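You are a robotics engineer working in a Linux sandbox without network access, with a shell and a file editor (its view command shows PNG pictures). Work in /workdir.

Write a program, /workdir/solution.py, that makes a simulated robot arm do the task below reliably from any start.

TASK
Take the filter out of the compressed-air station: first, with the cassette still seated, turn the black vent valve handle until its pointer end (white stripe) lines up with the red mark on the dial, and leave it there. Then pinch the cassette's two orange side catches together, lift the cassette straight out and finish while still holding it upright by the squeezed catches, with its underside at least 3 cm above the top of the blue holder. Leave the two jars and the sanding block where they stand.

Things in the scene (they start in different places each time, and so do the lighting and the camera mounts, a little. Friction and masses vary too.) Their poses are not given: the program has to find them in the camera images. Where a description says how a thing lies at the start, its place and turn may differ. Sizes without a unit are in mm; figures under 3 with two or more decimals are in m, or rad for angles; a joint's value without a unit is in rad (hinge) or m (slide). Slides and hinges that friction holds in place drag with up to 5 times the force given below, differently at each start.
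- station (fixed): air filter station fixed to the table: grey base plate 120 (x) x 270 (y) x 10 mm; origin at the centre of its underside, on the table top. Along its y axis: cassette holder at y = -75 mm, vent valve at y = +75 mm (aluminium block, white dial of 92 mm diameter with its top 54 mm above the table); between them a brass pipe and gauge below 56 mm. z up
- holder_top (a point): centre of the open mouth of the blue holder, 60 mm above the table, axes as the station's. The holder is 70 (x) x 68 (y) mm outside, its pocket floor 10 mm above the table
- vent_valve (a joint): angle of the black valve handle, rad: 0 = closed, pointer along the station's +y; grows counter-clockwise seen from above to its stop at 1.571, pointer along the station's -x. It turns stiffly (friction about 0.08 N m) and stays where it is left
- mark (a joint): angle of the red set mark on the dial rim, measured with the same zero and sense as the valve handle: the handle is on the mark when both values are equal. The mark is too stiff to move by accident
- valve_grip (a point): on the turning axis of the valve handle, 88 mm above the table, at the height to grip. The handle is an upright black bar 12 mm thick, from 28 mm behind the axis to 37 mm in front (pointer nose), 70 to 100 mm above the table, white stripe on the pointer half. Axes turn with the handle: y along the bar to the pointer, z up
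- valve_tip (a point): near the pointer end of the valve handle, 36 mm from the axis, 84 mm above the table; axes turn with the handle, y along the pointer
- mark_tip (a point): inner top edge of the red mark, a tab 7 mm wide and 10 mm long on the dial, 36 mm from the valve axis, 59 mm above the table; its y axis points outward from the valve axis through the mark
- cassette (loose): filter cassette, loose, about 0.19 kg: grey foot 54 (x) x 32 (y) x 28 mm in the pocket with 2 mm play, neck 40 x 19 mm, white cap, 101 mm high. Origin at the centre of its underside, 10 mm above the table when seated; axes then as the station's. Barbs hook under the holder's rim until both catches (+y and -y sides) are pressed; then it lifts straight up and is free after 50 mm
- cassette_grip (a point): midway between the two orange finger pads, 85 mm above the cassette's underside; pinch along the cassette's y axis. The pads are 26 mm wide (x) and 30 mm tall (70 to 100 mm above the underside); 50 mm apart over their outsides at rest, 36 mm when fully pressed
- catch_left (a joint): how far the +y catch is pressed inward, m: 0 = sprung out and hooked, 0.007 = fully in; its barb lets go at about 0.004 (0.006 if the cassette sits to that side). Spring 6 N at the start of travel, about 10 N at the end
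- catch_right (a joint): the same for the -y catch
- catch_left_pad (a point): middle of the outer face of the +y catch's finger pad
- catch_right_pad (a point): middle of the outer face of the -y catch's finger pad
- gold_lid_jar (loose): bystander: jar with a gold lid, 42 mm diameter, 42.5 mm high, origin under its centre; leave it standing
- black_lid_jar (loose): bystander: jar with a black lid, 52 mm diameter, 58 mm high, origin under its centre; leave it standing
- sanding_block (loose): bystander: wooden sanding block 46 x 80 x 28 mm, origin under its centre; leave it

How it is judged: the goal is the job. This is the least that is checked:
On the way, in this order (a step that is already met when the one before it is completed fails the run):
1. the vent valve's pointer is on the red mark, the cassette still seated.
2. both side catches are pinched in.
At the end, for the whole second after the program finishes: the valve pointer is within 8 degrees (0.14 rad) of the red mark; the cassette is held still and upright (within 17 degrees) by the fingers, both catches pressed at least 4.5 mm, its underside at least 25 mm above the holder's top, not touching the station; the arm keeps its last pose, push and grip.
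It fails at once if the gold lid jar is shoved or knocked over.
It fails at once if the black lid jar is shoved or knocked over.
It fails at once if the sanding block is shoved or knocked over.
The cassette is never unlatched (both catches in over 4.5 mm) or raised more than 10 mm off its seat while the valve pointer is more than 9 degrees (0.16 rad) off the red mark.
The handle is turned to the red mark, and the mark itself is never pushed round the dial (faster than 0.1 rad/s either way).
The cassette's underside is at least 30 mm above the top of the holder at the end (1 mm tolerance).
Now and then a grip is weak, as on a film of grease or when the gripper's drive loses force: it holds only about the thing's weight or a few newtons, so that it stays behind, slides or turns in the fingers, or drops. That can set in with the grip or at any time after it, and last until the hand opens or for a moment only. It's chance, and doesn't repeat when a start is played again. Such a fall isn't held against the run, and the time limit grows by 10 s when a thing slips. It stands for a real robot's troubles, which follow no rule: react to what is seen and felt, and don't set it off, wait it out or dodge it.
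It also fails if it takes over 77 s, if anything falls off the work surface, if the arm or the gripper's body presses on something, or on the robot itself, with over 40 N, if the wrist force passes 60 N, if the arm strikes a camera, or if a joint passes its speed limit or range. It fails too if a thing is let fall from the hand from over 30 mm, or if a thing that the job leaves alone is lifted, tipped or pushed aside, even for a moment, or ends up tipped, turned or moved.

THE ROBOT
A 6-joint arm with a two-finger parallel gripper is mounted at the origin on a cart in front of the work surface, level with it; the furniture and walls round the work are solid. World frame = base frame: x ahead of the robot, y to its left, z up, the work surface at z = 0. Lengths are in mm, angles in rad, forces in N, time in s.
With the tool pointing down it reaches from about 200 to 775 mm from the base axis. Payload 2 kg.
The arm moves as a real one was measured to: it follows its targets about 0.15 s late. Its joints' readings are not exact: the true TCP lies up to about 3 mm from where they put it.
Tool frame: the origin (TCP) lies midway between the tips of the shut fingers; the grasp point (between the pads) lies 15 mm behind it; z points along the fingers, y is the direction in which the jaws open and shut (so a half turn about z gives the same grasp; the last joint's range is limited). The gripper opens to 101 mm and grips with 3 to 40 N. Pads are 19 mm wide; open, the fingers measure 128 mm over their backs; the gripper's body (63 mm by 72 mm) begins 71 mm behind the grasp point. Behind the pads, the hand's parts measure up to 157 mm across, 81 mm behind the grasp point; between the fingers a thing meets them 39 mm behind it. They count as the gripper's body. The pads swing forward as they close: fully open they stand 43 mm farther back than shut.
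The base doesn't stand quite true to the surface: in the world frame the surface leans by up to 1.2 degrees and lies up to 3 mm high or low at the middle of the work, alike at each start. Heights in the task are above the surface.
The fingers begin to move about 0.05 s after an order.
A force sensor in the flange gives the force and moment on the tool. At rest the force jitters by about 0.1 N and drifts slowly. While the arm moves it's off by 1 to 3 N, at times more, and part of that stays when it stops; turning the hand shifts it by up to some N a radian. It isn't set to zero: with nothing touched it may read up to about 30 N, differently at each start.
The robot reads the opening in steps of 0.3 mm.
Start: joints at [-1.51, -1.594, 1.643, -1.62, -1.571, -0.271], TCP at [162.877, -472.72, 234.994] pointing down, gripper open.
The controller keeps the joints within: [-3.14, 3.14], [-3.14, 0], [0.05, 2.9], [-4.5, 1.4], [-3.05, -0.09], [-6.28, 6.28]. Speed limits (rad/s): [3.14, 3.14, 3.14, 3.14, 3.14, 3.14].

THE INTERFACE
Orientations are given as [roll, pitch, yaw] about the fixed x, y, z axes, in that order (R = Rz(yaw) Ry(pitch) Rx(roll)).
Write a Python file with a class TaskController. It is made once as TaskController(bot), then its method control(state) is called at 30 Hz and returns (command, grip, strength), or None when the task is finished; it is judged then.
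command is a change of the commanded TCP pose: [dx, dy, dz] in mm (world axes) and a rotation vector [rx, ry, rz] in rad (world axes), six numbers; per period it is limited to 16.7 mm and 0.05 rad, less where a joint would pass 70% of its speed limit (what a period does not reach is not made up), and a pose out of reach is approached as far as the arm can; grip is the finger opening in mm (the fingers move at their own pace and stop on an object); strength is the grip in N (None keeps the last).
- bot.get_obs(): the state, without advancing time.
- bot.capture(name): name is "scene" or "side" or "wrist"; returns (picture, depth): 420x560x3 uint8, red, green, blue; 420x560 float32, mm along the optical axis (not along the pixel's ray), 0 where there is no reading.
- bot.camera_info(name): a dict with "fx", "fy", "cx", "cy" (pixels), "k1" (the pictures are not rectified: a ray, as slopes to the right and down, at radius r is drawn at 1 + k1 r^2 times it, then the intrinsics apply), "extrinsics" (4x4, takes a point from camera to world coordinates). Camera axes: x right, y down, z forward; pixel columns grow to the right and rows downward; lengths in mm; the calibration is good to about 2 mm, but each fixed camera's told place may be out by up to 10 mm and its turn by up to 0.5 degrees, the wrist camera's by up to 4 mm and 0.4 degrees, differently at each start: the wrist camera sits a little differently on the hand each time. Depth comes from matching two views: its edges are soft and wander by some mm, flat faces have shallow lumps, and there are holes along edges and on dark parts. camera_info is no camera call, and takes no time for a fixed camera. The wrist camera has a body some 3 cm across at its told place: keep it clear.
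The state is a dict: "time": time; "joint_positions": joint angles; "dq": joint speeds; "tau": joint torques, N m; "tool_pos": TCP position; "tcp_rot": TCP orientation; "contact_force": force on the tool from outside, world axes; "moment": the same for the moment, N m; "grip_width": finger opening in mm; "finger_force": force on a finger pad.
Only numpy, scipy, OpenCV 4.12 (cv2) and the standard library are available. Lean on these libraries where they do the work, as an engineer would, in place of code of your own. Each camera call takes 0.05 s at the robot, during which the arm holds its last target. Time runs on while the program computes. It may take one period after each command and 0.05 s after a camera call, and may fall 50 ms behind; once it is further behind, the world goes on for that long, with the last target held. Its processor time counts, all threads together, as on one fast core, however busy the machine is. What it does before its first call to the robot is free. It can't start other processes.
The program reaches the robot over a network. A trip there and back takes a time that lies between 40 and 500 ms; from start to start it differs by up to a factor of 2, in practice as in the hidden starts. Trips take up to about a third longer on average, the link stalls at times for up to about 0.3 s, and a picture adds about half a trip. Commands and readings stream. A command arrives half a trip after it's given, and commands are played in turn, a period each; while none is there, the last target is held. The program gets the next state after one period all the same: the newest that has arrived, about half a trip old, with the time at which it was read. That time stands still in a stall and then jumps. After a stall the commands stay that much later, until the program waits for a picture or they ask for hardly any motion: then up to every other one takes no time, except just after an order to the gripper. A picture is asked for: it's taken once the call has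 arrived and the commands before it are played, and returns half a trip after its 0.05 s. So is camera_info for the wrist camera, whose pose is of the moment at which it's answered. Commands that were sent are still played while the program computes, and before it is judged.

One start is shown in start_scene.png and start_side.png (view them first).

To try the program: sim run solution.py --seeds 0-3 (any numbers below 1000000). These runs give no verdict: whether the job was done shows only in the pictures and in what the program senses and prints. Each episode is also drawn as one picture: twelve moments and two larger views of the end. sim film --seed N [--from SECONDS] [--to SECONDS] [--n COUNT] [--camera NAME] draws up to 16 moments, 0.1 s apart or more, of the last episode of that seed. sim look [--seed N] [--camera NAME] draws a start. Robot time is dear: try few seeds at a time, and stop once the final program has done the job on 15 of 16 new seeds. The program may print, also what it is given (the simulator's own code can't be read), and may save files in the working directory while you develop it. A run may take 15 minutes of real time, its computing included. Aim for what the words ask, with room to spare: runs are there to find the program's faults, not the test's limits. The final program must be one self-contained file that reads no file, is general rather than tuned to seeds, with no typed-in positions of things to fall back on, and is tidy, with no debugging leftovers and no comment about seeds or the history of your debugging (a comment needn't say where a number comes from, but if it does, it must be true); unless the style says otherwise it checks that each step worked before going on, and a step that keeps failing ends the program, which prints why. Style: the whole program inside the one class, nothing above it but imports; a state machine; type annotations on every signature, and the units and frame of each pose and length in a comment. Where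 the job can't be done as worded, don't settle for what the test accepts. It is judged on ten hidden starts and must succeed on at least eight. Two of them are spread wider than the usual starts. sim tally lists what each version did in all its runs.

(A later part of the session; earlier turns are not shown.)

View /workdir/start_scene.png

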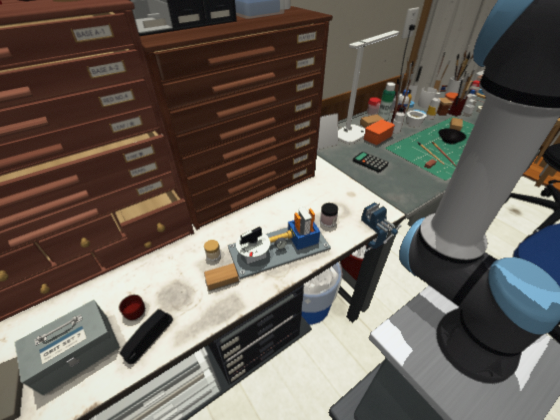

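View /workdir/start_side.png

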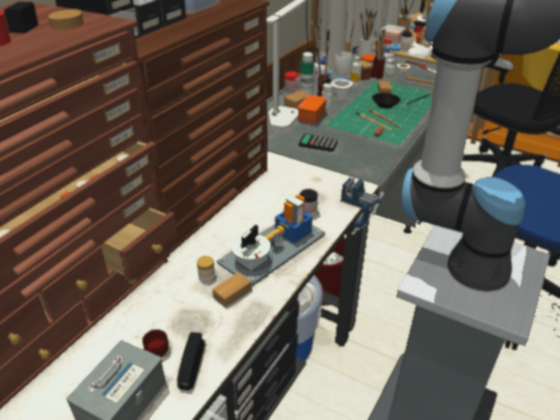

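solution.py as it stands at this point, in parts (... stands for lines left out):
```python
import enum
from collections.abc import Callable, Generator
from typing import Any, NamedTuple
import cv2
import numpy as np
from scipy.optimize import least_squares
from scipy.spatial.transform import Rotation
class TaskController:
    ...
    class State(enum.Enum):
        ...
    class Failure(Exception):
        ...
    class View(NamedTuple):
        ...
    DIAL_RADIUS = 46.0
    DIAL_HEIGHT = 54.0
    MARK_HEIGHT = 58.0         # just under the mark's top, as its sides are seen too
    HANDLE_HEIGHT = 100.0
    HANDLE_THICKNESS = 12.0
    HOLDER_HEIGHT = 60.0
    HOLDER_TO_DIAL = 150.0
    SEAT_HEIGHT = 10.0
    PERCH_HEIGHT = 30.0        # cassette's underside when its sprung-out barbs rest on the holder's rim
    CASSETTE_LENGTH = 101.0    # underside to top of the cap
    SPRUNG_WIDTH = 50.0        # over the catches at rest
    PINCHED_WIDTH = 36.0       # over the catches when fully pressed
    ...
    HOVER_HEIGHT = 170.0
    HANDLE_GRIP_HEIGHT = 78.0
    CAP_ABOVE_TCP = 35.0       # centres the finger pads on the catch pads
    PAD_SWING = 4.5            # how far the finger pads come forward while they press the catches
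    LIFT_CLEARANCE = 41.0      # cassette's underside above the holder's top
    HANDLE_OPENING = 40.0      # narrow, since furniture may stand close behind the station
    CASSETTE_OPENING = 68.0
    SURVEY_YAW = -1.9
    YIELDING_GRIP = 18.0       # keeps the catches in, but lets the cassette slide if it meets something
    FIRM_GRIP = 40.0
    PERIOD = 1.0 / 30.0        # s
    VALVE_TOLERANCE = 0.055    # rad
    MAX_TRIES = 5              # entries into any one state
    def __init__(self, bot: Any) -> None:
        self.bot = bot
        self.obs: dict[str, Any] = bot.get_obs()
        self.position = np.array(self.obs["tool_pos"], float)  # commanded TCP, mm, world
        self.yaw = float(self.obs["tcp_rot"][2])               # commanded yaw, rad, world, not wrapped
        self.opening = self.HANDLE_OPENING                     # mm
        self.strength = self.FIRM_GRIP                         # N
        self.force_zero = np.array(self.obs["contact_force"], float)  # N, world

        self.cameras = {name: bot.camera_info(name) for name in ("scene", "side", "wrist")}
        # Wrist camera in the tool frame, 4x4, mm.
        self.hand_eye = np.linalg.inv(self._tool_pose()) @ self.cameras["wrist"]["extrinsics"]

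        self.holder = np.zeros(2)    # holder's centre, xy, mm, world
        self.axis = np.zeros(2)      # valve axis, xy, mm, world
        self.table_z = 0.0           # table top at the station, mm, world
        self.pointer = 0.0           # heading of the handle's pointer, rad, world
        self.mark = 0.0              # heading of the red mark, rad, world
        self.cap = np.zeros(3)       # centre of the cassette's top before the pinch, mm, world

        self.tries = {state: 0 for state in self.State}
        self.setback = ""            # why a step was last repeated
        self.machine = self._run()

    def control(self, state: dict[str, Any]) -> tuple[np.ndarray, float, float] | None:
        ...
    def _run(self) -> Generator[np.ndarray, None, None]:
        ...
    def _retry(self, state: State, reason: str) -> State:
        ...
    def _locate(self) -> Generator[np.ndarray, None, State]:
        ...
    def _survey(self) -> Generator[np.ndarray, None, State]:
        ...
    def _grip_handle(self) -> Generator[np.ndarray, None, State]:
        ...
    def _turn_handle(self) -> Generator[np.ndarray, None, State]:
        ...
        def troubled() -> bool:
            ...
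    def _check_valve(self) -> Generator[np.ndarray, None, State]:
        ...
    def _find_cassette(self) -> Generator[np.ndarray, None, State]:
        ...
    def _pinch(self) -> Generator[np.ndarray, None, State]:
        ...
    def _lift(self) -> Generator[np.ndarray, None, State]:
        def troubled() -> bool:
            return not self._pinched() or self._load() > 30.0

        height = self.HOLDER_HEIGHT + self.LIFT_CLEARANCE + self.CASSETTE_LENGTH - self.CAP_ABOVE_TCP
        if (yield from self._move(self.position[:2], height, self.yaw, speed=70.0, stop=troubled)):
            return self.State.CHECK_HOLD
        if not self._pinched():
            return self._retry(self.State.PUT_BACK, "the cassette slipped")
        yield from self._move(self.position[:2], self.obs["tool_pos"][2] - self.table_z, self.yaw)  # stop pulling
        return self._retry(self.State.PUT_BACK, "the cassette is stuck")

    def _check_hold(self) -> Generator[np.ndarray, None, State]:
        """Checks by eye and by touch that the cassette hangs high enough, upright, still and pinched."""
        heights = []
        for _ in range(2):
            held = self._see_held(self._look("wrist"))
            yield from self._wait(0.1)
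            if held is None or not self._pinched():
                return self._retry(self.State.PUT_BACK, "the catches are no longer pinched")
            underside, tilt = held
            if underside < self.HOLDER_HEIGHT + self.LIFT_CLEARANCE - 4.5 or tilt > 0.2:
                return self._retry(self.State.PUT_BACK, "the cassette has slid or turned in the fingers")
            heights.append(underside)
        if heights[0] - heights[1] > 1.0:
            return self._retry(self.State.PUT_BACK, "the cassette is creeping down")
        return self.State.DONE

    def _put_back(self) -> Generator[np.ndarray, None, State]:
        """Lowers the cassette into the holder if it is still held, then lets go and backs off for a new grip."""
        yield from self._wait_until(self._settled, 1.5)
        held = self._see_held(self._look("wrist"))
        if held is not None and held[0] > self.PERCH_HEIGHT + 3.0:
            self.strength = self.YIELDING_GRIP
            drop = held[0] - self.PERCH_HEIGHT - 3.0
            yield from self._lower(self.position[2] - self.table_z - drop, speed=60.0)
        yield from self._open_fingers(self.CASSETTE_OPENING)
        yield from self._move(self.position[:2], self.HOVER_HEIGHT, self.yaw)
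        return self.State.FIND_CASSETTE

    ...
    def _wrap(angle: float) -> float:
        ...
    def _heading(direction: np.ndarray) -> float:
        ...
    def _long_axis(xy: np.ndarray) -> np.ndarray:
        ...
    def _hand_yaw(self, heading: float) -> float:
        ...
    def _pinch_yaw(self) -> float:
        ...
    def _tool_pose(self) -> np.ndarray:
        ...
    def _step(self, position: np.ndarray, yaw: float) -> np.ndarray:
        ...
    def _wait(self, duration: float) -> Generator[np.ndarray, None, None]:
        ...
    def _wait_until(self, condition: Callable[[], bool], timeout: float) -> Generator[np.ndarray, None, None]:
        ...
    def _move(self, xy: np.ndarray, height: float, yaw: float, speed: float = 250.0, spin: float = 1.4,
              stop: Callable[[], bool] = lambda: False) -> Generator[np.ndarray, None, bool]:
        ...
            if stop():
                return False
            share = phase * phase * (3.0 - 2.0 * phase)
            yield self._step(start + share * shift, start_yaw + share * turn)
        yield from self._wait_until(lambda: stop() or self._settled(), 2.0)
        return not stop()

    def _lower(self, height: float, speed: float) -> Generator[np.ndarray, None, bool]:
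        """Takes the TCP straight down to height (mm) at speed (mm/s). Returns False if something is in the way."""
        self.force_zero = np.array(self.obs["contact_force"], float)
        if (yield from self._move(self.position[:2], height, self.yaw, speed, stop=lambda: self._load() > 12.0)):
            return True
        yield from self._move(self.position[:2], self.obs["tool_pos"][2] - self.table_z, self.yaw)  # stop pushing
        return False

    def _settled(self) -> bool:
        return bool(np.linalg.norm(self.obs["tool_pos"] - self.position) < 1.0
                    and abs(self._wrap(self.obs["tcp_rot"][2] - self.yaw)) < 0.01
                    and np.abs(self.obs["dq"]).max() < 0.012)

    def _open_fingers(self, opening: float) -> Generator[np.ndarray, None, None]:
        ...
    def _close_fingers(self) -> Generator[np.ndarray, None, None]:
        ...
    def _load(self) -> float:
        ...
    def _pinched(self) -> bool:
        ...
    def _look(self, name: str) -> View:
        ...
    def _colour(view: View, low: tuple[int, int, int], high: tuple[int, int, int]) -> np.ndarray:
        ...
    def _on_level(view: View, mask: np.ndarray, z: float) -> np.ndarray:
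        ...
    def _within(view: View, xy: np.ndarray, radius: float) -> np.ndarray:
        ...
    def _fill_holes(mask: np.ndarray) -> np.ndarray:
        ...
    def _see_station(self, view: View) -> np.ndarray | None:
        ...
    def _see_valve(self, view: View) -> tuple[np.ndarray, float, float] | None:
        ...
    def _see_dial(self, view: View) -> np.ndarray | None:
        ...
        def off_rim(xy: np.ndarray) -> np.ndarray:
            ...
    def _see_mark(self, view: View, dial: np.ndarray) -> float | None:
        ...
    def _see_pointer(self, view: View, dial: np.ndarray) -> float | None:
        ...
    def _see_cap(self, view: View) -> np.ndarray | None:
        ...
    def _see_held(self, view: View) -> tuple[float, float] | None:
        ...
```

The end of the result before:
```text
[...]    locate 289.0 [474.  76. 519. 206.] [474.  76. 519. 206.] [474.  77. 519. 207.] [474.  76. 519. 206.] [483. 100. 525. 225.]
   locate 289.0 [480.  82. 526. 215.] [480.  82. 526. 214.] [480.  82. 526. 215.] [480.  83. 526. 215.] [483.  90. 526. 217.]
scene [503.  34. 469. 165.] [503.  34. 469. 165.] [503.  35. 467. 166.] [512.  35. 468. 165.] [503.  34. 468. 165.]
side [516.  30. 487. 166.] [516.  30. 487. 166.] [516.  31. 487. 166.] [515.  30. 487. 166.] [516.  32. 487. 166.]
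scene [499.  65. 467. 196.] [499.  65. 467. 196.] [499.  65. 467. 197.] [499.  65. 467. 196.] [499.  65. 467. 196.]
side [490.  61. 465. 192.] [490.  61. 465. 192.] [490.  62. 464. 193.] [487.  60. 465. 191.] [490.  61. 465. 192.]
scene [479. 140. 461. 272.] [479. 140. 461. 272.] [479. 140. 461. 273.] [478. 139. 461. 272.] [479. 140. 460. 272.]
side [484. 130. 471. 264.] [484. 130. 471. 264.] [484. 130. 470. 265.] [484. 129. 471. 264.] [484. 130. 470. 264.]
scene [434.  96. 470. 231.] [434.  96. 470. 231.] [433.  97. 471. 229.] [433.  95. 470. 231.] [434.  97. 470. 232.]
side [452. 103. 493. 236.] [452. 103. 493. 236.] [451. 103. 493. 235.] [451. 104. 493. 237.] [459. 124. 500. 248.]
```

```bash
cd /workdir; python3 - <<'E'
s=open('solution.py').read()
a='''            return self._retry(self.State.PUT_BACK, "the cassette is creeping down")
'''
s=s.replace(a,a+'''        print(f"Done: pointer {self._wrap(self.pointer - self.mark):+.3f} rad from the mark; cassette "
              f"{underside - self.HOLDER_HEIGHT:.0f} mm above the holder, tilted {tilt:.2f} rad.")
''')
open('solution.py','w').write(s)
E
mk(){ cat solution.py dev/hook.py dev/inj.py > dev/i$1.py; echo "TRIG=lambda s: $2
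DUR=$3
ACT=lambda o,f: $4" >> dev/i$1.py; }
mk A "False" 99 "(o,3)"; cat >> dev/iA.py <<'E'
_o=_Base._see_held
def _f(s,v):
    r=_o(s,v)
    if s.tries[s.State.PUT_BACK]==0: return (r[0]-8,r[1])
    return r
_Base._see_held=_f
E
mk B "s.cur=='lift' and s.position[2]>162" 99 "(o,3)"
mk C "s.cur=='pinch' and s.opening<35" 99 "(o,3)"
rm dev/log_* dev/o?.txt; n=16; for m in A B C; do sim run dev/i$m.py --seeds $n > dev/o$m.txt 2>&1 & n=$((n+1)); done; wait; tail -n 60 dev/o?.txt
```

```text
==> dev/oA.txt <==
seed 16: ran (35.89 s, 0.06 s of it while the program computed)
  peaks (forces smoothed over 0.04 s; joint_speed as a share of its limit): {'wrist_N': 18.26, 'joint_speed': 0.52}
  printed:
        _see_station [[446.1 146.8] [458.6 278.3]]
        _see_station [[455.2 136.9] [466.5 268.4]]
      0.8 locate w=40.7 ff=0.0 peak=0.2
        _see_valve [465.6 270.8  55.9] ptr 99.5 mark 124.1 hand 99.1
      8.7 survey w=40.1 ff=0.0 peak=5.9
      11.2 grip_handle w=10.6 ff=35.5 peak=11.0
      12.7 turn_handle w=10.6 ff=35.7 peak=4.6
        _see_valve [465.9 271.3  55.8] ptr 123.1 mark 124.4 hand 124.1
      14.7 check_valve w=40.1 ff=0.0 peak=4.0
        _see_cap [455.4 122.4 112.4]
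      16.6 find_cassette w=68.1 ff=0.0 peak=3.2
      20.7 pinch w=31.7 ff=34.1 peak=15.6
      23.1 lift w=31.1 ff=36.6 peak=10.5
        _see_held (91.81044908196401, 0.001499840594472616)
    23.6 s: the cassette has slid or turned in the fingers; going to PUT_BACK
      23.6 check_hold w=31.1 ff=36.6 peak=3.1
        _see_held (99.75345091842465, 0.005796500825673427)
      27.7 put_back w=68.1 ff=0.0 peak=3.6
        _see_cap [454.5 120.6 132.4]
      28.1 find_cassette w=68.1 ff=0.0 peak=2.4
      31.5 pinch w=30.8 ff=38.8 peak=9.8
      33.5 lift w=30.8 ff=38.8 peak=3.0
        _see_held (99.73462107250538, 0.0021534834992047286)
        _see_held (99.86771839437722, 0.005190180066075977)
    Done: pointer -0.021 rad from the mark; cassette 40 mm above the holder, tilted 0.01 rad.
      34.4 check_hold w=30.8 ff=38.8 peak=3.0
    LOG /workdir/dev/log_1799215037969574.pkl
seed 16 drawn, picture: /workdir/pics/film_25_16.png
1 run

==> dev/oB.txt <==
seed 17: ran (34.31 s, 0.1 s of it while the program computed)
  peaks (forces smoothed over 0.04 s; joint_speed as a share of its limit): {'wrist_N': 18.24, 'joint_speed': 0.48}
  printed:
        _see_station [[449.9 171.7] [463.7 305.3]]
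        _see_station [[442.7 166.9] [458.4 304. ]]
      0.8 locate w=41.4 ff=0.0 peak=0.2
        _see_valve [472.4 298.2  56.1] ptr 88.3 mark 142.2 hand 88.6
      9.0 survey w=40.1 ff=0.0 peak=3.9
      11.8 grip_handle w=10.6 ff=35.3 peak=9.6
      14.3 turn_handle w=10.6 ff=35.3 peak=4.6
        _see_valve [471.4 294.   56.1] ptr 140.1 mark 141.9 hand 142.2
      16.5 check_valve w=40.1 ff=0.0 peak=4.3
        _see_cap [456.7 145.1 112.4]
      18.2 find_cassette w=68.1 ff=0.0 peak=3.7
      22.2 pinch w=31.7 ff=34.1 peak=26.2
    INJECT 23.8333
    24.1 s: the cassette slipped; going to PUT_BACK
      24.1 lift w=38.6 ff=8.5 peak=11.3
        _see_held None
      26.2 put_back w=68.1 ff=0.0 peak=4.5
        _see_cap [458.1 147.2 132.4]
      26.6 find_cassette w=68.1 ff=0.0 peak=0.9
      30.0 pinch w=30.8 ff=38.8 peak=7.2
      32.0 lift w=30.8 ff=38.8 peak=3.1
        _see_held (99.69274105413169, 0.003822983295089066)
        _see_held (99.69689744938239, 0.013168018221954333)
    Done: pointer -0.034 rad from the mark; cassette 40 mm above the holder, tilted 0.01 rad.
      32.8 check_hold w=30.8 ff=38.8 peak=2.5
    LOG /workdir/dev/log_1799215037986859.pkl
seed 17 drawn, picture: /workdir/pics/film_23_17.png
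1 run

==> dev/oC.txt <==
seed 18: ran (34.11 s, 0.05 s of it while the program computed)
  peaks (forces smoothed over 0.04 s; joint_speed as a share of its limit): {'wrist_N': 17.1, 'joint_speed': 0.46}
  printed:
        _see_station [[456.1 151.3] [489.1 283.7]]
        _see_station [[460.3 159.3] [496.1 290. ]]
      0.8 locate w=42.6 ff=0.0 peak=0.1
        _see_valve [505.5 278.   56.7] ptr 77.1 mark 140.3 hand 77.5
      9.2 survey w=40.1 ff=0.0 peak=4.4
      11.9 grip_handle w=10.6 ff=35.6 peak=7.8
      14.8 turn_handle w=10.6 ff=35.7 peak=5.8
        _see_valve [503.7 277.7  56.6] ptr 140.2 mark 139.2 hand 140.3
      16.8 check_valve w=40.1 ff=0.0 peak=5.7
        _see_cap [464.5 133.9 112.8]
      18.5 find_cassette w=68.1 ff=0.0 peak=4.6
    INJECT 21.9917
    23.7 s: the catches are not pressed in; going to PUT_BACK
      23.7 pinch w=49.4 ff=5.3 peak=11.5
        _see_held (10.45663911515139, 0.014446770985872383)
      25.7 put_back w=68.1 ff=0.0 peak=9.4
        _see_cap [463.6 134.1 113.1]
      26.1 find_cassette w=68.1 ff=0.0 peak=0.5
      29.4 pinch w=31.4 ff=34.3 peak=25.9
      31.8 lift w=30.8 ff=36.6 peak=10.3
        _see_held (99.87438757795161, 0.00945142978482796)
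        _see_held (99.70230676135702, 0.006952492308369631)
    Done: pointer +0.007 rad from the mark; cassette 40 mm above the holder, tilted 0.01 rad.
      32.6 check_hold w=30.8 ff=36.6 peak=2.7
    LOG /workdir/dev/log_1799215038045451.pkl
seed 18 drawn, picture: /workdir/pics/film_24_18.png
1 run
```

```bash
cd /workdir; python3 - <<'E'
s=open('solution.py').read()
def rep(a,b):
    global s
    assert s.count(a)==1,a
    s=s.replace(a,b)
rep('''        if held is not None and held[0] > self.PERCH_HEIGHT + 3.0:
            self.strength = self.YIELDING_GRIP
            drop = held[0] - self.PERCH_HEIGHT - 3.0
            yield from self._lower(self.position[2] - self.table_z - drop, speed=60.0)
''','''        width = self.obs["grip_width"]

        def grip_changed() -> bool:
            return abs(self.obs["grip_width"] - width) > 6.0

        if held is not None and held[0] > self.PERCH_HEIGHT + 3.0:
            self.strength = self.YIELDING_GRIP
            drop = held[0] - self.PERCH_HEIGHT - 3.0
            yield from self._lower(self.position[2] - self.table_z - drop, speed=35.0, stop=grip_changed)
            if grip_changed():
                return self._retry(self.State.PUT_BACK, "the cassette slipped on the way down")
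''')
i=s.index('    def _lower('); j=s.index('    def _settled')
s=s[:i]+'''    def _lower(self, height: float, speed: float,
               stop: Callable[[], bool] = lambda: False) -> Generator[np.ndarray, None, bool]:
        """Takes the TCP straight down to height (mm) at speed (mm/s). Returns False on a touch or on stop()."""
        self.force_zero = np.array(self.obs["contact_force"], float)
        if (yield from self._move(self.position[:2], height, self.yaw, speed, stop=lambda: stop() or self._load() > 12.0)):
            return True
        yield from self._take_back_lead()
        return False

    def _take_back_lead(self) -> Generator[np.ndarray, None, None]:
        """Brings the commanded height back to the measured one, so that the arm stops pushing or pulling."""
        yield from self._move(self.position[:2], self.obs["tool_pos"][2] - self.table_z, self.yaw)

'''+s[j:]
rep('''        yield from self._move(self.position[:2], self.obs["tool_pos"][2] - self.table_z, self.yaw)  # stop pulling
''','''        yield from self._take_back_lead()
''')
rep('''        self.force_zero = np.array(self.obs["contact_force"], float)
        if (yield from self._move(self.position[:2], height, self.yaw, speed, stop=lambda: stop() or self._load() > 12.0)):''','''        def halted() -> bool:
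            return stop() or self._load() > 12.0

        self.force_zero = np.array(self.obs["contact_force"], float)
        if (yield from self._move(self.position[:2], height, self.yaw, speed, stop=halted)):''')
open('solution.py','w').write(s)
E
mk(){ cat solution.py dev/hook.py dev/inj.py > dev/i$1.py; echo "TRIG=lambda s: $2
DUR=$3
ACT=lambda o,f: $4" >> dev/i$1.py;  cat >> dev/i$1.py <<'E'
_o=_Base._see_held
def _f(s,v):
    r=_o(s,v)
    if s.tries[s.State.PUT_BACK]==0: return (r[0]-8,r[1])
    return r
_Base._see_held=_f
E
}
mk A "s.cur=='put_back' and s.position[2]<145" 99 "(o,3)"
mk B "False" 99 "(o,3)"
rm dev/log_* dev/o?.txt; n=19; for m in A B; do sim run dev/i$m.py --seeds $n > dev/o$m.txt 2>&1 & n=$((n+1)); done; wait; tail -n 60 dev/o?.txt | grep -v 'station\|valve'; cat solution.py; awk 'length>120' solution.py
```

```text
==> dev/oA.txt <==
seed 19: ran (37.48 s)
  peaks (forces smoothed over 0.04 s; joint_speed as a share of its limit): {'wrist_N': 18.25, 'joint_speed': 0.52}
  printed:
      0.7 locate w=53.2 ff=0.0 peak=0.3
      8.7 survey w=40.1 ff=0.0 peak=2.7
      11.4 grip_handle w=10.9 ff=34.5 peak=10.3
      13.5 turn_handle w=10.9 ff=34.4 peak=4.4
        _see_cap [463.   44.7 109.3]
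      17.1 find_cassette w=68.1 ff=0.0 peak=2.5
      21.0 pinch w=31.7 ff=34.1 peak=19.2
      23.4 lift w=31.1 ff=36.6 peak=10.8
        _see_held (91.98131820210546, 0.003718719737171265)
    23.8 s: the cassette has slid or turned in the fingers; going to PUT_BACK
      23.8 check_hold w=31.1 ff=36.6 peak=2.6
        _see_held (99.95654727299484, 0.00010629528575525569)
    INJECT 25.1833
    26.1 s: the cassette slipped on the way down; going to PUT_BACK
      26.1 put_back w=49.1 ff=5.6 peak=4.7
        _see_held (71.46096142999599, 0.021205236537932843)
      29.9 put_back w=68.1 ff=0.0 peak=3.5
        _see_cap [463.5  44.4 129.3]
      30.3 find_cassette w=68.1 ff=0.0 peak=2.5
      33.3 pinch w=30.8 ff=38.8 peak=10.8
      35.2 lift w=30.8 ff=38.8 peak=2.5
        _see_held (99.74185960794364, 0.011126377916982637)
        _see_held (99.73006079090095, 0.005459528119418973)
    Done: pointer -0.013 rad from the mark; cassette 40 mm above the holder, tilted 0.01 rad.
      36.0 check_hold w=30.8 ff=38.8 peak=2.1
    LOG /workdir/dev/log_1799215106254871.pkl
seed 19 drawn, picture: /workdir/pics/film_27_19.png
1 run

==> dev/oB.txt <==
seed 20: ran (34.34 s)
  peaks (forces smoothed over 0.04 s; joint_speed as a share of its limit): {'wrist_N': 17.23, 'joint_speed': 0.44}
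  printed:
      0.5 locate w=72.8 ff=0.0 peak=0.2
      8.1 survey w=40.1 ff=0.0 peak=8.9
      10.7 grip_handle w=10.6 ff=34.8 peak=10.1
      12.8 turn_handle w=10.6 ff=34.9 peak=4.7
        _see_cap [483.2 138.9 110.3]
      16.1 find_cassette w=68.1 ff=0.0 peak=6.6
      19.7 pinch w=31.7 ff=34.2 peak=17.2
      22.0 lift w=31.1 ff=36.6 peak=10.6
        _see_held (92.31737330926956, 0.007422542119002556)
    22.3 s: the cassette has slid or turned in the fingers; going to PUT_BACK
      22.3 check_hold w=31.1 ff=36.6 peak=2.9
        _see_held (100.31549165567529, 0.0007885820627204858)
      27.1 put_back w=68.1 ff=0.0 peak=3.5
        _see_cap [482.4 136.5 130.3]
      27.4 find_cassette w=68.1 ff=0.0 peak=2.2
      30.4 pinch w=30.8 ff=38.9 peak=4.9
      32.3 lift w=30.8 ff=38.9 peak=3.4
        _see_held (100.17086428940758, 0.0012903454510464747)
        _see_held (100.20552002175893, 0.0028459984100565336)
    Done: pointer -0.011 rad from the mark; cassette 40 mm above the holder, tilted 0.00 rad.
      32.9 check_hold w=30.8 ff=38.9 peak=3.1
    LOG /workdir/dev/log_1799215106478996.pkl
seed 20 drawn, picture: /workdir/pics/film_26_20.png
1 run
import enum
from collections.abc import Callable, Generator
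from typing import Any, NamedTuple

import cv2
import numpy as np
from scipy.optimize import least_squares
from scipy.spatial.transform import Rotation


class TaskController:
    """Turns the vent valve to its red mark, then pinches the filter cassette and lifts it out.

    Lengths are in mm, angles in rad, forces in N, times in s. Positions are in the world (base)
    frame unless a comment says otherwise; a "height" is measured from the table top. The tool always
    points down, so its pose is a TCP position and a yaw: the heading of the tool's x axis, which is
    the side the wrist camera sits on. Each state is a generator that yields one command per period
    and returns the next state.
    """

    class State(enum.Enum):
        LOCATE = enum.auto()
        SURVEY = enum.auto()
        GRIP_HANDLE = enum.auto()
        TURN_HANDLE = enum.auto()
        CHECK_VALVE = enum.auto()
        FIND_CASSETTE = enum.auto()
        PINCH = enum.auto()
        LIFT = enum.auto()
        CHECK_HOLD = enum.auto()
        PUT_BACK = enum.auto()
        DONE = enum.auto()

    class Failure(Exception):
        """A step that cannot be completed; ends the program."""

    class View(NamedTuple):
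        hsv: np.ndarray     # picture, OpenCV's hue / saturation / value
        origin: np.ndarray  # camera centre, mm, world
        rays: np.ndarray    # ray of each pixel, world axes
        points: np.ndarray  # point of each pixel, mm, world; NaN where there is no depth

    # The things, mm.
    DIAL_RADIUS = 46.0
    DIAL_HEIGHT = 54.0
    MARK_HEIGHT = 58.0         # just under the mark's top, as its sides are seen too
    HANDLE_HEIGHT = 100.0
    HANDLE_THICKNESS = 12.0
    HOLDER_HEIGHT = 60.0
    HOLDER_TO_DIAL = 150.0
    SEAT_HEIGHT = 10.0
    PERCH_HEIGHT = 30.0        # cassette's underside when its sprung-out barbs rest on the holder's rim
    CASSETTE_LENGTH = 101.0    # underside to top of the cap
    SPRUNG_WIDTH = 50.0        # over the catches at rest
    PINCHED_WIDTH = 36.0       # over the catches when fully pressed

    # The hand: TCP heights and finger openings in mm, yaws in rad (world), grips in N.
    HOVER_HEIGHT = 170.0
    HANDLE_GRIP_HEIGHT = 78.0
    CAP_ABOVE_TCP = 35.0       # centres the finger pads on the catch pads
    PAD_SWING = 4.5            # how far the finger pads come forward while they press the catches
    LIFT_CLEARANCE = 41.0      # cassette's underside above the holder's top
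    HANDLE_OPENING = 40.0      # narrow, since furniture may stand close behind the station
    CASSETTE_OPENING = 68.0
    SURVEY_YAW = -1.9
    YIELDING_GRIP = 18.0       # keeps the catches in, but lets the cassette slide if it meets something
    FIRM_GRIP = 40.0

    PERIOD = 1.0 / 30.0        # s
    VALVE_TOLERANCE = 0.055    # rad
    MAX_TRIES = 5              # entries into any one state

    def __init__(self, bot: Any) -> None:
        self.bot = bot
        self.obs: dict[str, Any] = bot.get_obs()
        self.position = np.array(self.obs["tool_pos"], float)  # commanded TCP, mm, world
        self.yaw = float(self.obs["tcp_rot"][2])               # commanded yaw, rad, world, not wrapped
        self.opening = self.HANDLE_OPENING                     # mm
        self.strength = self.FIRM_GRIP                         # N
        self.force_zero = np.array(self.obs["contact_force"], float)  # N, world

        self.cameras = {name: bot.camera_info(name) for name in ("scene", "side", "wrist")}
        # Wrist camera in the tool frame, 4x4, mm.
        self.hand_eye = np.linalg.inv(self._tool_pose()) @ self.cameras["wrist"]["extrinsics"]

        self.holder = np.zeros(2)    # holder's centre, xy, mm, world
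        self.axis = np.zeros(2)      # valve axis, xy, mm, world
        self.table_z = 0.0           # table top at the station, mm, world
        self.pointer = 0.0           # heading of the handle's pointer, rad, world
        self.mark = 0.0              # heading of the red mark, rad, world
        self.cap = np.zeros(3)       # centre of the cassette's top before the pinch, mm, world

        self.tries = {state: 0 for state in self.State}
        self.setback = ""            # why a step was last repeated
        self.machine = self._run()

    def control(self, state: dict[str, Any]) -> tuple[np.ndarray, float, float] | None:
        self.obs = state
        command = next(self.machine, None)
        return None if command is None else (command, self.opening, self.strength)

    # ---------------------------------------------------------------- state machine

    def _run(self) -> Generator[np.ndarray, None, None]:
        handlers = {
            self.State.LOCATE: self._locate,
            self.State.SURVEY: self._survey,
            self.State.GRIP_HANDLE: self._grip_handle,
            self.State.TURN_HANDLE: self._turn_handle,
            self.State.CHECK_VALVE: self._check_valve,
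            self.State.FIND_CASSETTE: self._find_cassette,
            self.State.PINCH: self._pinch,
            self.State.LIFT: self._lift,
            self.State.CHECK_HOLD: self._check_hold,
            self.State.PUT_BACK: self._put_back,
        }
        state = self.State.LOCATE
        try:
            while state is not self.State.DONE:
                self.tries[state] += 1
                if self.tries[state] > self.MAX_TRIES:
                    raise self.Failure(f"tried {self.MAX_TRIES} times; last setback: {self.setback}")
                state = yield from handlers[state]()
        except self.Failure as failure:
            print(f"Giving up in {state.name}: {failure}")

    def _retry(self, state: State, reason: str) -> State:
        self.setback = reason
        print(f"{self.obs['time']:.1f} s: {reason}; going to {state.name}")
        return state

    def _locate(self) -> Generator[np.ndarray, None, State]:
        """Finds the station roughly, with the fixed cameras."""
        yield from self._wait(self.PERIOD)
        found = [self._see_station(self._look(name)) for name in ("scene", "side")]
        found = [station for station in found if station is not None]
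        if not found:
            return self._retry(self.State.LOCATE, "no fixed camera shows the station")
        best = min(found, key=lambda station: abs(np.linalg.norm(station[1] - station[0]) - self.HOLDER_TO_DIAL))
        self.holder, self.axis = np.mean([station for station in found if abs(station - best).max() < 50.0], axis=0)
        return self.State.SURVEY

    def _survey(self) -> Generator[np.ndarray, None, State]:
        """Measures the valve from two sides, which also shows how far off the wrist camera's told place is."""
        short_of_axis = self.axis * (1.0 - 25.0 / np.linalg.norm(self.axis))  # 25 mm nearer the base
        yield from self._move(short_of_axis, self.HOVER_HEIGHT, self.SURVEY_YAW, speed=380.0)
        view, first_turn = self._look("wrist"), self._tool_pose()[:2, :2]
        first = self._see_dial(view)
        pointer = None if first is None else self._see_pointer(view, first)
        if pointer is None:
            return self._retry(self.State.LOCATE, "the wrist camera does not show the valve")
        self.axis, self.table_z = first[:2], first[2] - self.DIAL_HEIGHT

        yield from self._move(self.axis, self.HOVER_HEIGHT, self._hand_yaw(pointer))
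        valve, second_turn = self._see_valve(self._look("wrist")), self._tool_pose()[:2, :2]
        if valve is None:
            return self._retry(self.State.SURVEY, "the dial, the pointer or the mark is not seen")
        second, self.pointer, self.mark = valve

        # Seen centre = axis + tool rotation @ error, the error being xy, mm, in the tool frame.
        error = np.linalg.lstsq(first_turn - second_turn, first[:2] - second[:2], rcond=0.1)[0]
        if np.linalg.norm(error) > 12.0:
            return self._retry(self.State.SURVEY, "the two views of the dial disagree")
        self.hand_eye[:2, 3] -= error
        self.axis = second[:2] - second_turn @ error
        return self.State.GRIP_HANDLE

    def _grip_handle(self) -> Generator[np.ndarray, None, State]:
        yield from self._move(self.axis, self.HOVER_HEIGHT, self._hand_yaw(self.pointer))
        if not (yield from self._lower(self.HANDLE_GRIP_HEIGHT, speed=120.0)):
            return self._retry(self.State.CHECK_VALVE, "the fingers met something on the way to the handle")
        yield from self._close_fingers()
        if abs(self.obs["grip_width"] - self.HANDLE_THICKNESS) > 5.0:
            return self._retry(self.State.CHECK_VALVE, "the fingers did not close on the handle")
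        return self.State.TURN_HANDLE

    def _turn_handle(self) -> Generator[np.ndarray, None, State]:
        """Turns the hand about the valve's axis; stops early if the handle prises the fingers open or binds."""
        def troubled() -> bool:
            return self.obs["grip_width"] > self.HANDLE_THICKNESS + 4.0 or self._load() > 35.0

        yield from self._move(self.axis, self.HANDLE_GRIP_HEIGHT, self._hand_yaw(self.mark), spin=0.7, stop=troubled)
        return self.State.CHECK_VALVE

    def _check_valve(self) -> Generator[np.ndarray, None, State]:
        """Lets go, and compares the pointer with the mark from above."""
        yield from self._open_fingers(self.HANDLE_OPENING)
        yield from self._move(self.position[:2], self.HOVER_HEIGHT, self.yaw)
        valve = self._see_valve(self._look("wrist"))
        if valve is None:
            return self._retry(self.State.CHECK_VALVE, "the dial, the pointer or the mark is not seen")
        _, self.pointer, mark = valve
        self.mark += self._wrap(mark - self.mark) / 2
        error = self._wrap(self.pointer - self.mark)
        if abs(error) > self.VALVE_TOLERANCE:
            return self._retry(self.State.GRIP_HANDLE, f"the pointer is {error:+.2f} rad off the mark")
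        return self.State.FIND_CASSETTE

    def _find_cassette(self) -> Generator[np.ndarray, None, State]:
        self.opening = self.CASSETTE_OPENING
        yield from self._move(self.holder, self.HOVER_HEIGHT, self._pinch_yaw())
        cap = self._see_cap(self._look("wrist"))
        if cap is None:
            return self._retry(self.State.FIND_CASSETTE, "no upright cassette is seen in the holder")
        self.cap = cap
        if self.tries[self.State.PINCH] == 0:  # still seated, so it marks the holder's centre
            self.holder = cap[:2]
        return self.State.PINCH

    def _pinch(self) -> Generator[np.ndarray, None, State]:
        yield from self._move(self.cap[:2], self.HOVER_HEIGHT, self._pinch_yaw())
        height = self.cap[2] - self.table_z - self.CAP_ABOVE_TCP - self.PAD_SWING
        if not (yield from self._lower(height, speed=120.0)):
            return self._retry(self.State.FIND_CASSETTE, "the fingers met something on the way to the catches")

        # The hand rises as the pads swing forward, so that they do not press the cassette onto its seat.
        yield from self._open_fingers(self.SPRUNG_WIDTH + 3.0)
        self.strength = self.FIRM_GRIP
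        steps = 20
        for opening in np.linspace(self.opening, self.PINCHED_WIDTH - 4.0, steps):
            self.opening = float(opening)
            yield self._step(self.position + [0.0, 0.0, self.PAD_SWING / steps], self.yaw)
        yield from self._close_fingers()
        if not self._pinched():
            return self._retry(self.State.PUT_BACK, "the catches are not pressed in")
        return self.State.LIFT

    def _lift(self) -> Generator[np.ndarray, None, State]:
        def troubled() -> bool:
            return not self._pinched() or self._load() > 30.0

        height = self.HOLDER_HEIGHT + self.LIFT_CLEARANCE + self.CASSETTE_LENGTH - self.CAP_ABOVE_TCP
        if (yield from self._move(self.position[:2], height, self.yaw, speed=70.0, stop=troubled)):
            return self.State.CHECK_HOLD
        if not self._pinched():
            return self._retry(self.State.PUT_BACK, "the cassette slipped")
        yield from self._take_back_lead()
        return self._retry(self.State.PUT_BACK, "the cassette is stuck")
< truncated lines 300-329 >
...     self.strength = self.YIELDING_GRIP
            drop = held[0] - self.PERCH_HEIGHT - 3.0
            yield from self._lower(self.position[2] - self.table_z - drop, speed=35.0, stop=grip_changed)
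            if grip_changed():
                return self._retry(self.State.PUT_BACK, "the cassette slipped on the way down")
        yield from self._open_fingers(self.CASSETTE_OPENING)
        yield from self._move(self.position[:2], self.HOVER_HEIGHT, self.yaw)
        return self.State.FIND_CASSETTE

    # ---------------------------------------------------------------- geometry

    @staticmethod
    def _wrap(angle: float) -> float:
        return float((angle + np.pi) % (2 * np.pi) - np.pi)

    @staticmethod
    def _heading(direction: np.ndarray) -> float:
        return float(np.arctan2(direction[1], direction[0]))

    @staticmethod
    def _long_axis(xy: np.ndarray) -> np.ndarray:
        return np.linalg.eigh(np.cov(xy.T))[1][:, 1]

    def _hand_yaw(self, heading: float) -> float:
        """The yaw along a heading (rad, world), taken within half a turn of camera-towards-the-base."""
        return -np.pi + self._wrap(heading + np.pi)

    def _pinch_yaw(self) -> float:
        """The yaw (rad, world) at which the jaws close along the station's y axis."""
        return self._hand_yaw(self._heading(self.axis - self.holder) + np.pi / 2)

    def _tool_pose(self) -> np.ndarray:
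        """The measured tool pose: 4x4, tool frame to world, mm."""
        pose = np.eye(4)
        pose[:3, :3] = Rotation.from_euler("xyz", self.obs["tcp_rot"]).as_matrix()
        pose[:3, 3] = self.obs["tool_pos"]
        return pose

    # ---------------------------------------------------------------- motion and touch

    def _step(self, position: np.ndarray, yaw: float) -> np.ndarray:
        """The command that takes the commanded pose to position (mm, world) and yaw (rad, world)."""
        command = np.r_[position - self.position, 0.0, 0.0, yaw - self.yaw]
        self.position, self.yaw = position, yaw
        return command

    def _wait(self, duration: float) -> Generator[np.ndarray, None, None]:
        for _ in range(round(duration / self.PERIOD)):
            yield np.zeros(6)

    def _wait_until(self, condition: Callable[[], bool], timeout: float) -> Generator[np.ndarray, None, None]:
        deadline = self.obs["time"] + timeout
        while not condition() and self.obs["time"] < deadline:
            yield np.zeros(6)

    def _move(self, xy: np.ndarray, height: float, yaw: float, speed: float = 250.0, spin: float = 1.4,
              stop: Callable[[], bool] = lambda: False) -> Generator[np.ndarray, None, bool]:
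        """Moves the TCP in a line to xy (mm, world), height (mm) and yaw (rad, world), and lets it settle.

        speed (mm/s) and spin (rad/s) are peak values. Returns False if stop() cut the move short.
        """
        start, start_yaw = self.position, self.yaw
        shift, turn = np.r_[xy, self.table_z + height] - start, yaw - start_yaw
        duration = 1.5 * max(np.linalg.norm(shift) / speed, abs(turn) / spin)
        steps = int(np.ceil(duration / self.PERIOD)) + 2
        for phase in np.arange(1, steps + 1) / steps:
            if stop():
                return False
            share = phase * phase * (3.0 - 2.0 * phase)
            yield self._step(start + share * shift, start_yaw + share * turn)
        yield from self._wait_until(lambda: stop() or self._settled(), 2.0)
        return not stop()

    def _lower(self, height: float, speed: float,
               stop: Callable[[], bool] = lambda: False) -> Generator[np.ndarray, None, bool]:
        """Takes the TCP straight down to height (mm) at speed (mm/s). Returns False on a touch or on stop()."""
        def halted() -> bool:
            return stop() or self._load() > 12.0

        self.force_zero = np.array(self.obs["contact_force"], float)
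        if (yield from self._move(self.position[:2], height, self.yaw, speed, stop=halted)):
            return True
        yield from self._take_back_lead()
        return False

    def _take_back_lead(self) -> Generator[np.ndarray, None, None]:
        """Brings the commanded height back to the measured one, so that the arm stops pushing or pulling."""
        yield from self._move(self.position[:2], self.obs["tool_pos"][2] - self.table_z, self.yaw)

    def _settled(self) -> bool:
        return bool(np.linalg.norm(self.obs["tool_pos"] - self.position) < 1.0
                    and abs(self._wrap(self.obs["tcp_rot"][2] - self.yaw)) < 0.01
                    and np.abs(self.obs["dq"]).max() < 0.012)

    def _open_fingers(self, opening: float) -> Generator[np.ndarray, None, None]:
        """Sets the fingers to an opening (mm) at which they hold nothing."""
        self.opening = opening
        yield from self._wait_until(lambda: abs(self.obs["grip_width"] - opening) < 2.0, 2.0)

    def _close_fingers(self) -> Generator[np.ndarray, None, None]:
        self.opening, self.strength = 0.0, self.FIRM_GRIP
        yield from self._wait_until(lambda: self.obs["finger_force"] > 0.7 * self.FIRM_GRIP, 1.5)
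        yield from self._wait(0.15)

    def _load(self) -> float:
        """The size of the force on the tool, N."""
        return float(np.linalg.norm(self.obs["contact_force"] - self.force_zero))

    def _pinched(self) -> bool:
        """Whether the fingers are on fully pressed catches; a firm grip reads a few mm under their width."""
        return bool(-7.0 < self.obs["grip_width"] - self.PINCHED_WIDTH < 0.0)

    # ---------------------------------------------------------------- vision

    def _look(self, name: str) -> View:
        """Takes a picture; the arm must be at rest for the wrist camera."""
        picture, depth = self.bot.capture(name)
        self.obs = self.bot.get_obs()
        info = self.cameras[name]
        pose = self._tool_pose() @ self.hand_eye if name == "wrist" else info["extrinsics"]  # camera to world
        if "slopes" not in info:
            matrix = np.array([[info["fx"], 0.0, info["cx"]], [0.0, info["fy"], info["cy"]], [0.0, 0.0, 1.0]])
            pixels = np.indices(depth.shape, np.float32)[::-1].reshape(2, -1).T
            slopes = cv2.undistortPoints(pixels[:, None].copy(), matrix, np.array([info["k1"], 0.0, 0.0, 0.0]))
            info["slopes"] = cv2.convertPointsToHomogeneous(slopes).reshape(*depth.shape, 3)
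        rays = cv2.transform(info["slopes"], pose[:3, :3])
        origin = pose[:3, 3].astype(np.float32)
        points = origin + rays * np.where(depth > 0, depth, np.nan)[..., None]
        return self.View(cv2.cvtColor(picture, cv2.COLOR_RGB2HSV), origin, rays, points)

    @staticmethod
    def _colour(view: View, low: tuple[int, int, int], high: tuple[int, int, int]) -> np.ndarray:
        return cv2.inRange(view.hsv, low, high) > 0

    @staticmethod
    def _on_level(view: View, mask: np.ndarray, z: float) -> np.ndarray:
        """Where the masked pixels' rays meet the level z (mm, world): xy, mm, world."""
        rays = view.rays[mask].astype(float)
        return view.origin[:2] + rays[:, :2] * (z - view.origin[2]) / rays[:, 2:]

    @staticmethod
    def _within(view: View, xy: np.ndarray, radius: float) -> np.ndarray:
        """Mask of the pixels whose points lie within radius (mm) of the vertical through xy (mm, world)."""
        return np.hypot(view.points[..., 0] - float(xy[0]), view.points[..., 1] - float(xy[1])) < radius

    @staticmethod
    def _fill_holes(mask: np.ndarray) -> np.ndarray:
        return cv2.morphologyEx(mask.astype(np.uint8), cv2.MORPH_CLOSE, np.ones((5, 5), np.uint8)) > 0

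    def _see_station(self, view: View) -> np.ndarray | None:
        """Rough xy (mm, world) of the holder, a blue thing with orange over it, and of the white dial."""
        z = view.points[..., 2]
        blue = self._colour(view, (98, 75, 25), (125, 255, 255)) & (z > 0.0) & (z < 90.0)
        orange = self._colour(view, (4, 120, 50), (17, 255, 255)) & (z > 55.0) & (z < 130.0)
        _, labels, stats, _ = cv2.connectedComponentsWithStats(blue.astype(np.uint8))
        areas = stats[1:, cv2.CC_STAT_AREA]
        for index in np.argsort(-areas)[:np.count_nonzero(areas >= 30)]:
            holder = np.median(view.points[labels == index + 1], axis=0)[:2]
            catches = orange & self._within(view, holder, 60.0)
            ring = self._within(view, holder, self.HOLDER_TO_DIAL + 70.0)
            ring &= ~self._within(view, holder, self.HOLDER_TO_DIAL - 60.0)
            table = ring & (abs(z) < 20.0)
            if catches.sum() < 15 or table.sum() < 100:
                continue
            _, saturation, value = np.median(view.hsv[table], axis=0)  # the pale table shows what white looks like
            dial = self._colour(view, (0, 0, int(0.7 * value)), (180, int(saturation) + 35, 255))
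            dial &= ring & (abs(z - self.DIAL_HEIGHT) < 18.0)
            if dial.sum() < 80:
                continue
            dial &= self._within(view, np.median(view.points[dial], axis=0), self.DIAL_RADIUS + 15.0)
            if dial.sum() >= 60:
                holder = (holder + np.median(view.points[catches], axis=0)[:2]) / 2
                return np.array([holder, view.points[dial].mean(axis=0)[:2]], float)
        return None

    def _see_valve(self, view: View) -> tuple[np.ndarray, float, float] | None:
        """The dial's centre (mm, world) and the headings (rad, world) of the pointer and of the mark."""
        dial = self._see_dial(view)
        if dial is None:
            return None
        pointer, mark = self._see_pointer(view, dial), self._see_mark(view, dial)
        return None if pointer is None or mark is None else (dial, pointer, mark)

    def _see_dial(self, view: View) -> np.ndarray | None:
        """Centre of the dial's top (mm, world), looked for around the present estimate of the axis."""
        z = view.points[..., 2]
        face = self._colour(view, (0, 0, 45), (180, 120, 255)) & self._within(view, self.axis, 90.0)
        face &= abs(z - self.table_z - self.DIAL_HEIGHT) < 14.0
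        if face.sum() < 2000:
            return None
        level = float(np.median(z[face]))  # dial's top, mm, world
        face &= abs(z - level) < 3.0

        # The rim is the step in depth beside the dial's face.
        raised = self._fill_holes(z > level - 20.0).astype(np.uint8)
        rim = raised > cv2.erode(raised, np.ones((3, 3), np.uint8))
        rim &= cv2.dilate(face.astype(np.uint8), np.ones((7, 7), np.uint8)) > 0
        if rim.sum() < 150:
            return None
        rim_xy = self._on_level(view, rim, level)

        def off_rim(xy: np.ndarray) -> np.ndarray:
            return np.linalg.norm(rim_xy - xy, axis=1) - self.DIAL_RADIUS

        centre = np.median(view.points[face], axis=0)[:2].astype(float)
        for scale in (8.0, 1.5):
            centre = least_squares(off_rim, centre, loss="cauchy", f_scale=scale).x
        return np.r_[centre, level] if np.count_nonzero(abs(off_rim(centre)) < 2.5) >= 150 else None

    def _see_mark(self, view: View, dial: np.ndarray) -> float | None:
        """Heading (rad, world) of the red mark from the dial's centre (mm, world)."""
        red = self._colour(view, (0, 110, 40), (7, 255, 255)) | self._colour(view, (170, 110, 40), (180, 255, 255))
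        red &= self._within(view, dial, self.DIAL_RADIUS + 5.0) & ~self._within(view, dial, 30.0)
        red &= abs(view.points[..., 2] - dial[2]) < 12.0
        count, labels, stats, _ = cv2.connectedComponentsWithStats(self._fill_holes(red).astype(np.uint8))
        if count < 2 or stats[1:, cv2.CC_STAT_AREA].max() < 15:
            return None
        tab = labels == 1 + np.argmax(stats[1:, cv2.CC_STAT_AREA])
        tab_xy = self._on_level(view, tab, dial[2] - self.DIAL_HEIGHT + self.MARK_HEIGHT)
        return self._heading(tab_xy.mean(axis=0) - dial[:2])

    def _see_pointer(self, view: View, dial: np.ndarray) -> float | None:
        """Heading (rad, world) of the handle's pointer, given the dial's centre (mm, world)."""
        level = dial[2] - self.DIAL_HEIGHT + self.HANDLE_HEIGHT  # handle's top, mm, world
        bar = self._fill_holes(self._within(view, dial, 42.0) & (abs(view.points[..., 2] - level) < 7.0))
        if bar.sum() < 250:
            return None
        along = self._long_axis(self._on_level(view, bar, level))

        # The stripe is the biggest bright patch on the bar; its edges are sharper than those in depth.
        brightness = view.hsv[..., 2]
        black = np.percentile(brightness[bar], 25)
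        bright = brightness > black + 0.3 * (np.percentile(brightness[bar], 85) - black)
        _, labels = cv2.connectedComponents(bright.astype(np.uint8), connectivity=4)
        stripe = labels == np.argmax(np.bincount(labels[bar & bright], minlength=1))
        if stripe.sum() > 100 and bar[stripe].mean() > 0.8:
            along_stripe = self._long_axis(self._on_level(view, stripe, level))
            if abs(along_stripe @ along) > np.cos(0.1):
                along = along_stripe

        # Of the bar's two ends, the pointer is the one nearer the middle of its quarter-turn travel.
        mid_travel = self._heading(dial[:2] - self.holder) + np.pi / 4
        return mid_travel + self._wrap(2 * (self._heading(along) - mid_travel)) / 2

    def _see_cap(self, view: View) -> np.ndarray | None:
        """Centre (mm, world) of the standing cassette's top: its cap and the upper ends of its catches."""
        height = view.points[..., 2] - self.table_z
        seated_top = self.SEAT_HEIGHT + self.CASSETTE_LENGTH
        tall = self._within(view, self.holder, 60.0) & (height > seated_top - 20.0) & (height < self.HOVER_HEIGHT - 3.0)
        if tall.sum() < 500:
            return None
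        top = float(np.percentile(height[tall], 75))
        top_xy = view.points[tall & (abs(height - top) < 5.0)][:, :2]
        if top < seated_top - 6.0 or len(top_xy) < 500 or top_xy.std(axis=0).max() > 20.0:
            return None
        return np.r_[top_xy.mean(axis=0), self.table_z + top]

    def _see_held(self, view: View) -> tuple[float, float] | None:
        """Height of the cassette's underside (mm) and its tilt (rad), if its cap is seen between the fingers."""
        pose = self._tool_pose()
        not_fingers = view.hsv[..., 2] > 45
        points = view.points[not_fingers & self._within(view, pose[:2, 3], 25.0)]
        local = (points - pose[:3, 3]) @ pose[:3, :3]  # mm, tool frame
        local = local[(abs(local[:, 0]) < 12.0) & (abs(local[:, 1]) < 5.0) & (abs(local[:, 2] + 25.0) < 23.0)]
        if len(local) < 300 or self.obs["grip_width"] < 14.0:
            return None
        start = np.array([0.0, np.median(local[:, 2])])
        slope, depth = least_squares(lambda line: np.polyval(line, local[:, 0]) - local[:, 2], start, loss="cauchy").x
        return float(pose[2, 3] - depth - self.table_z - self.CASSETTE_LENGTH), float(abs(np.arctan(slope)))
```

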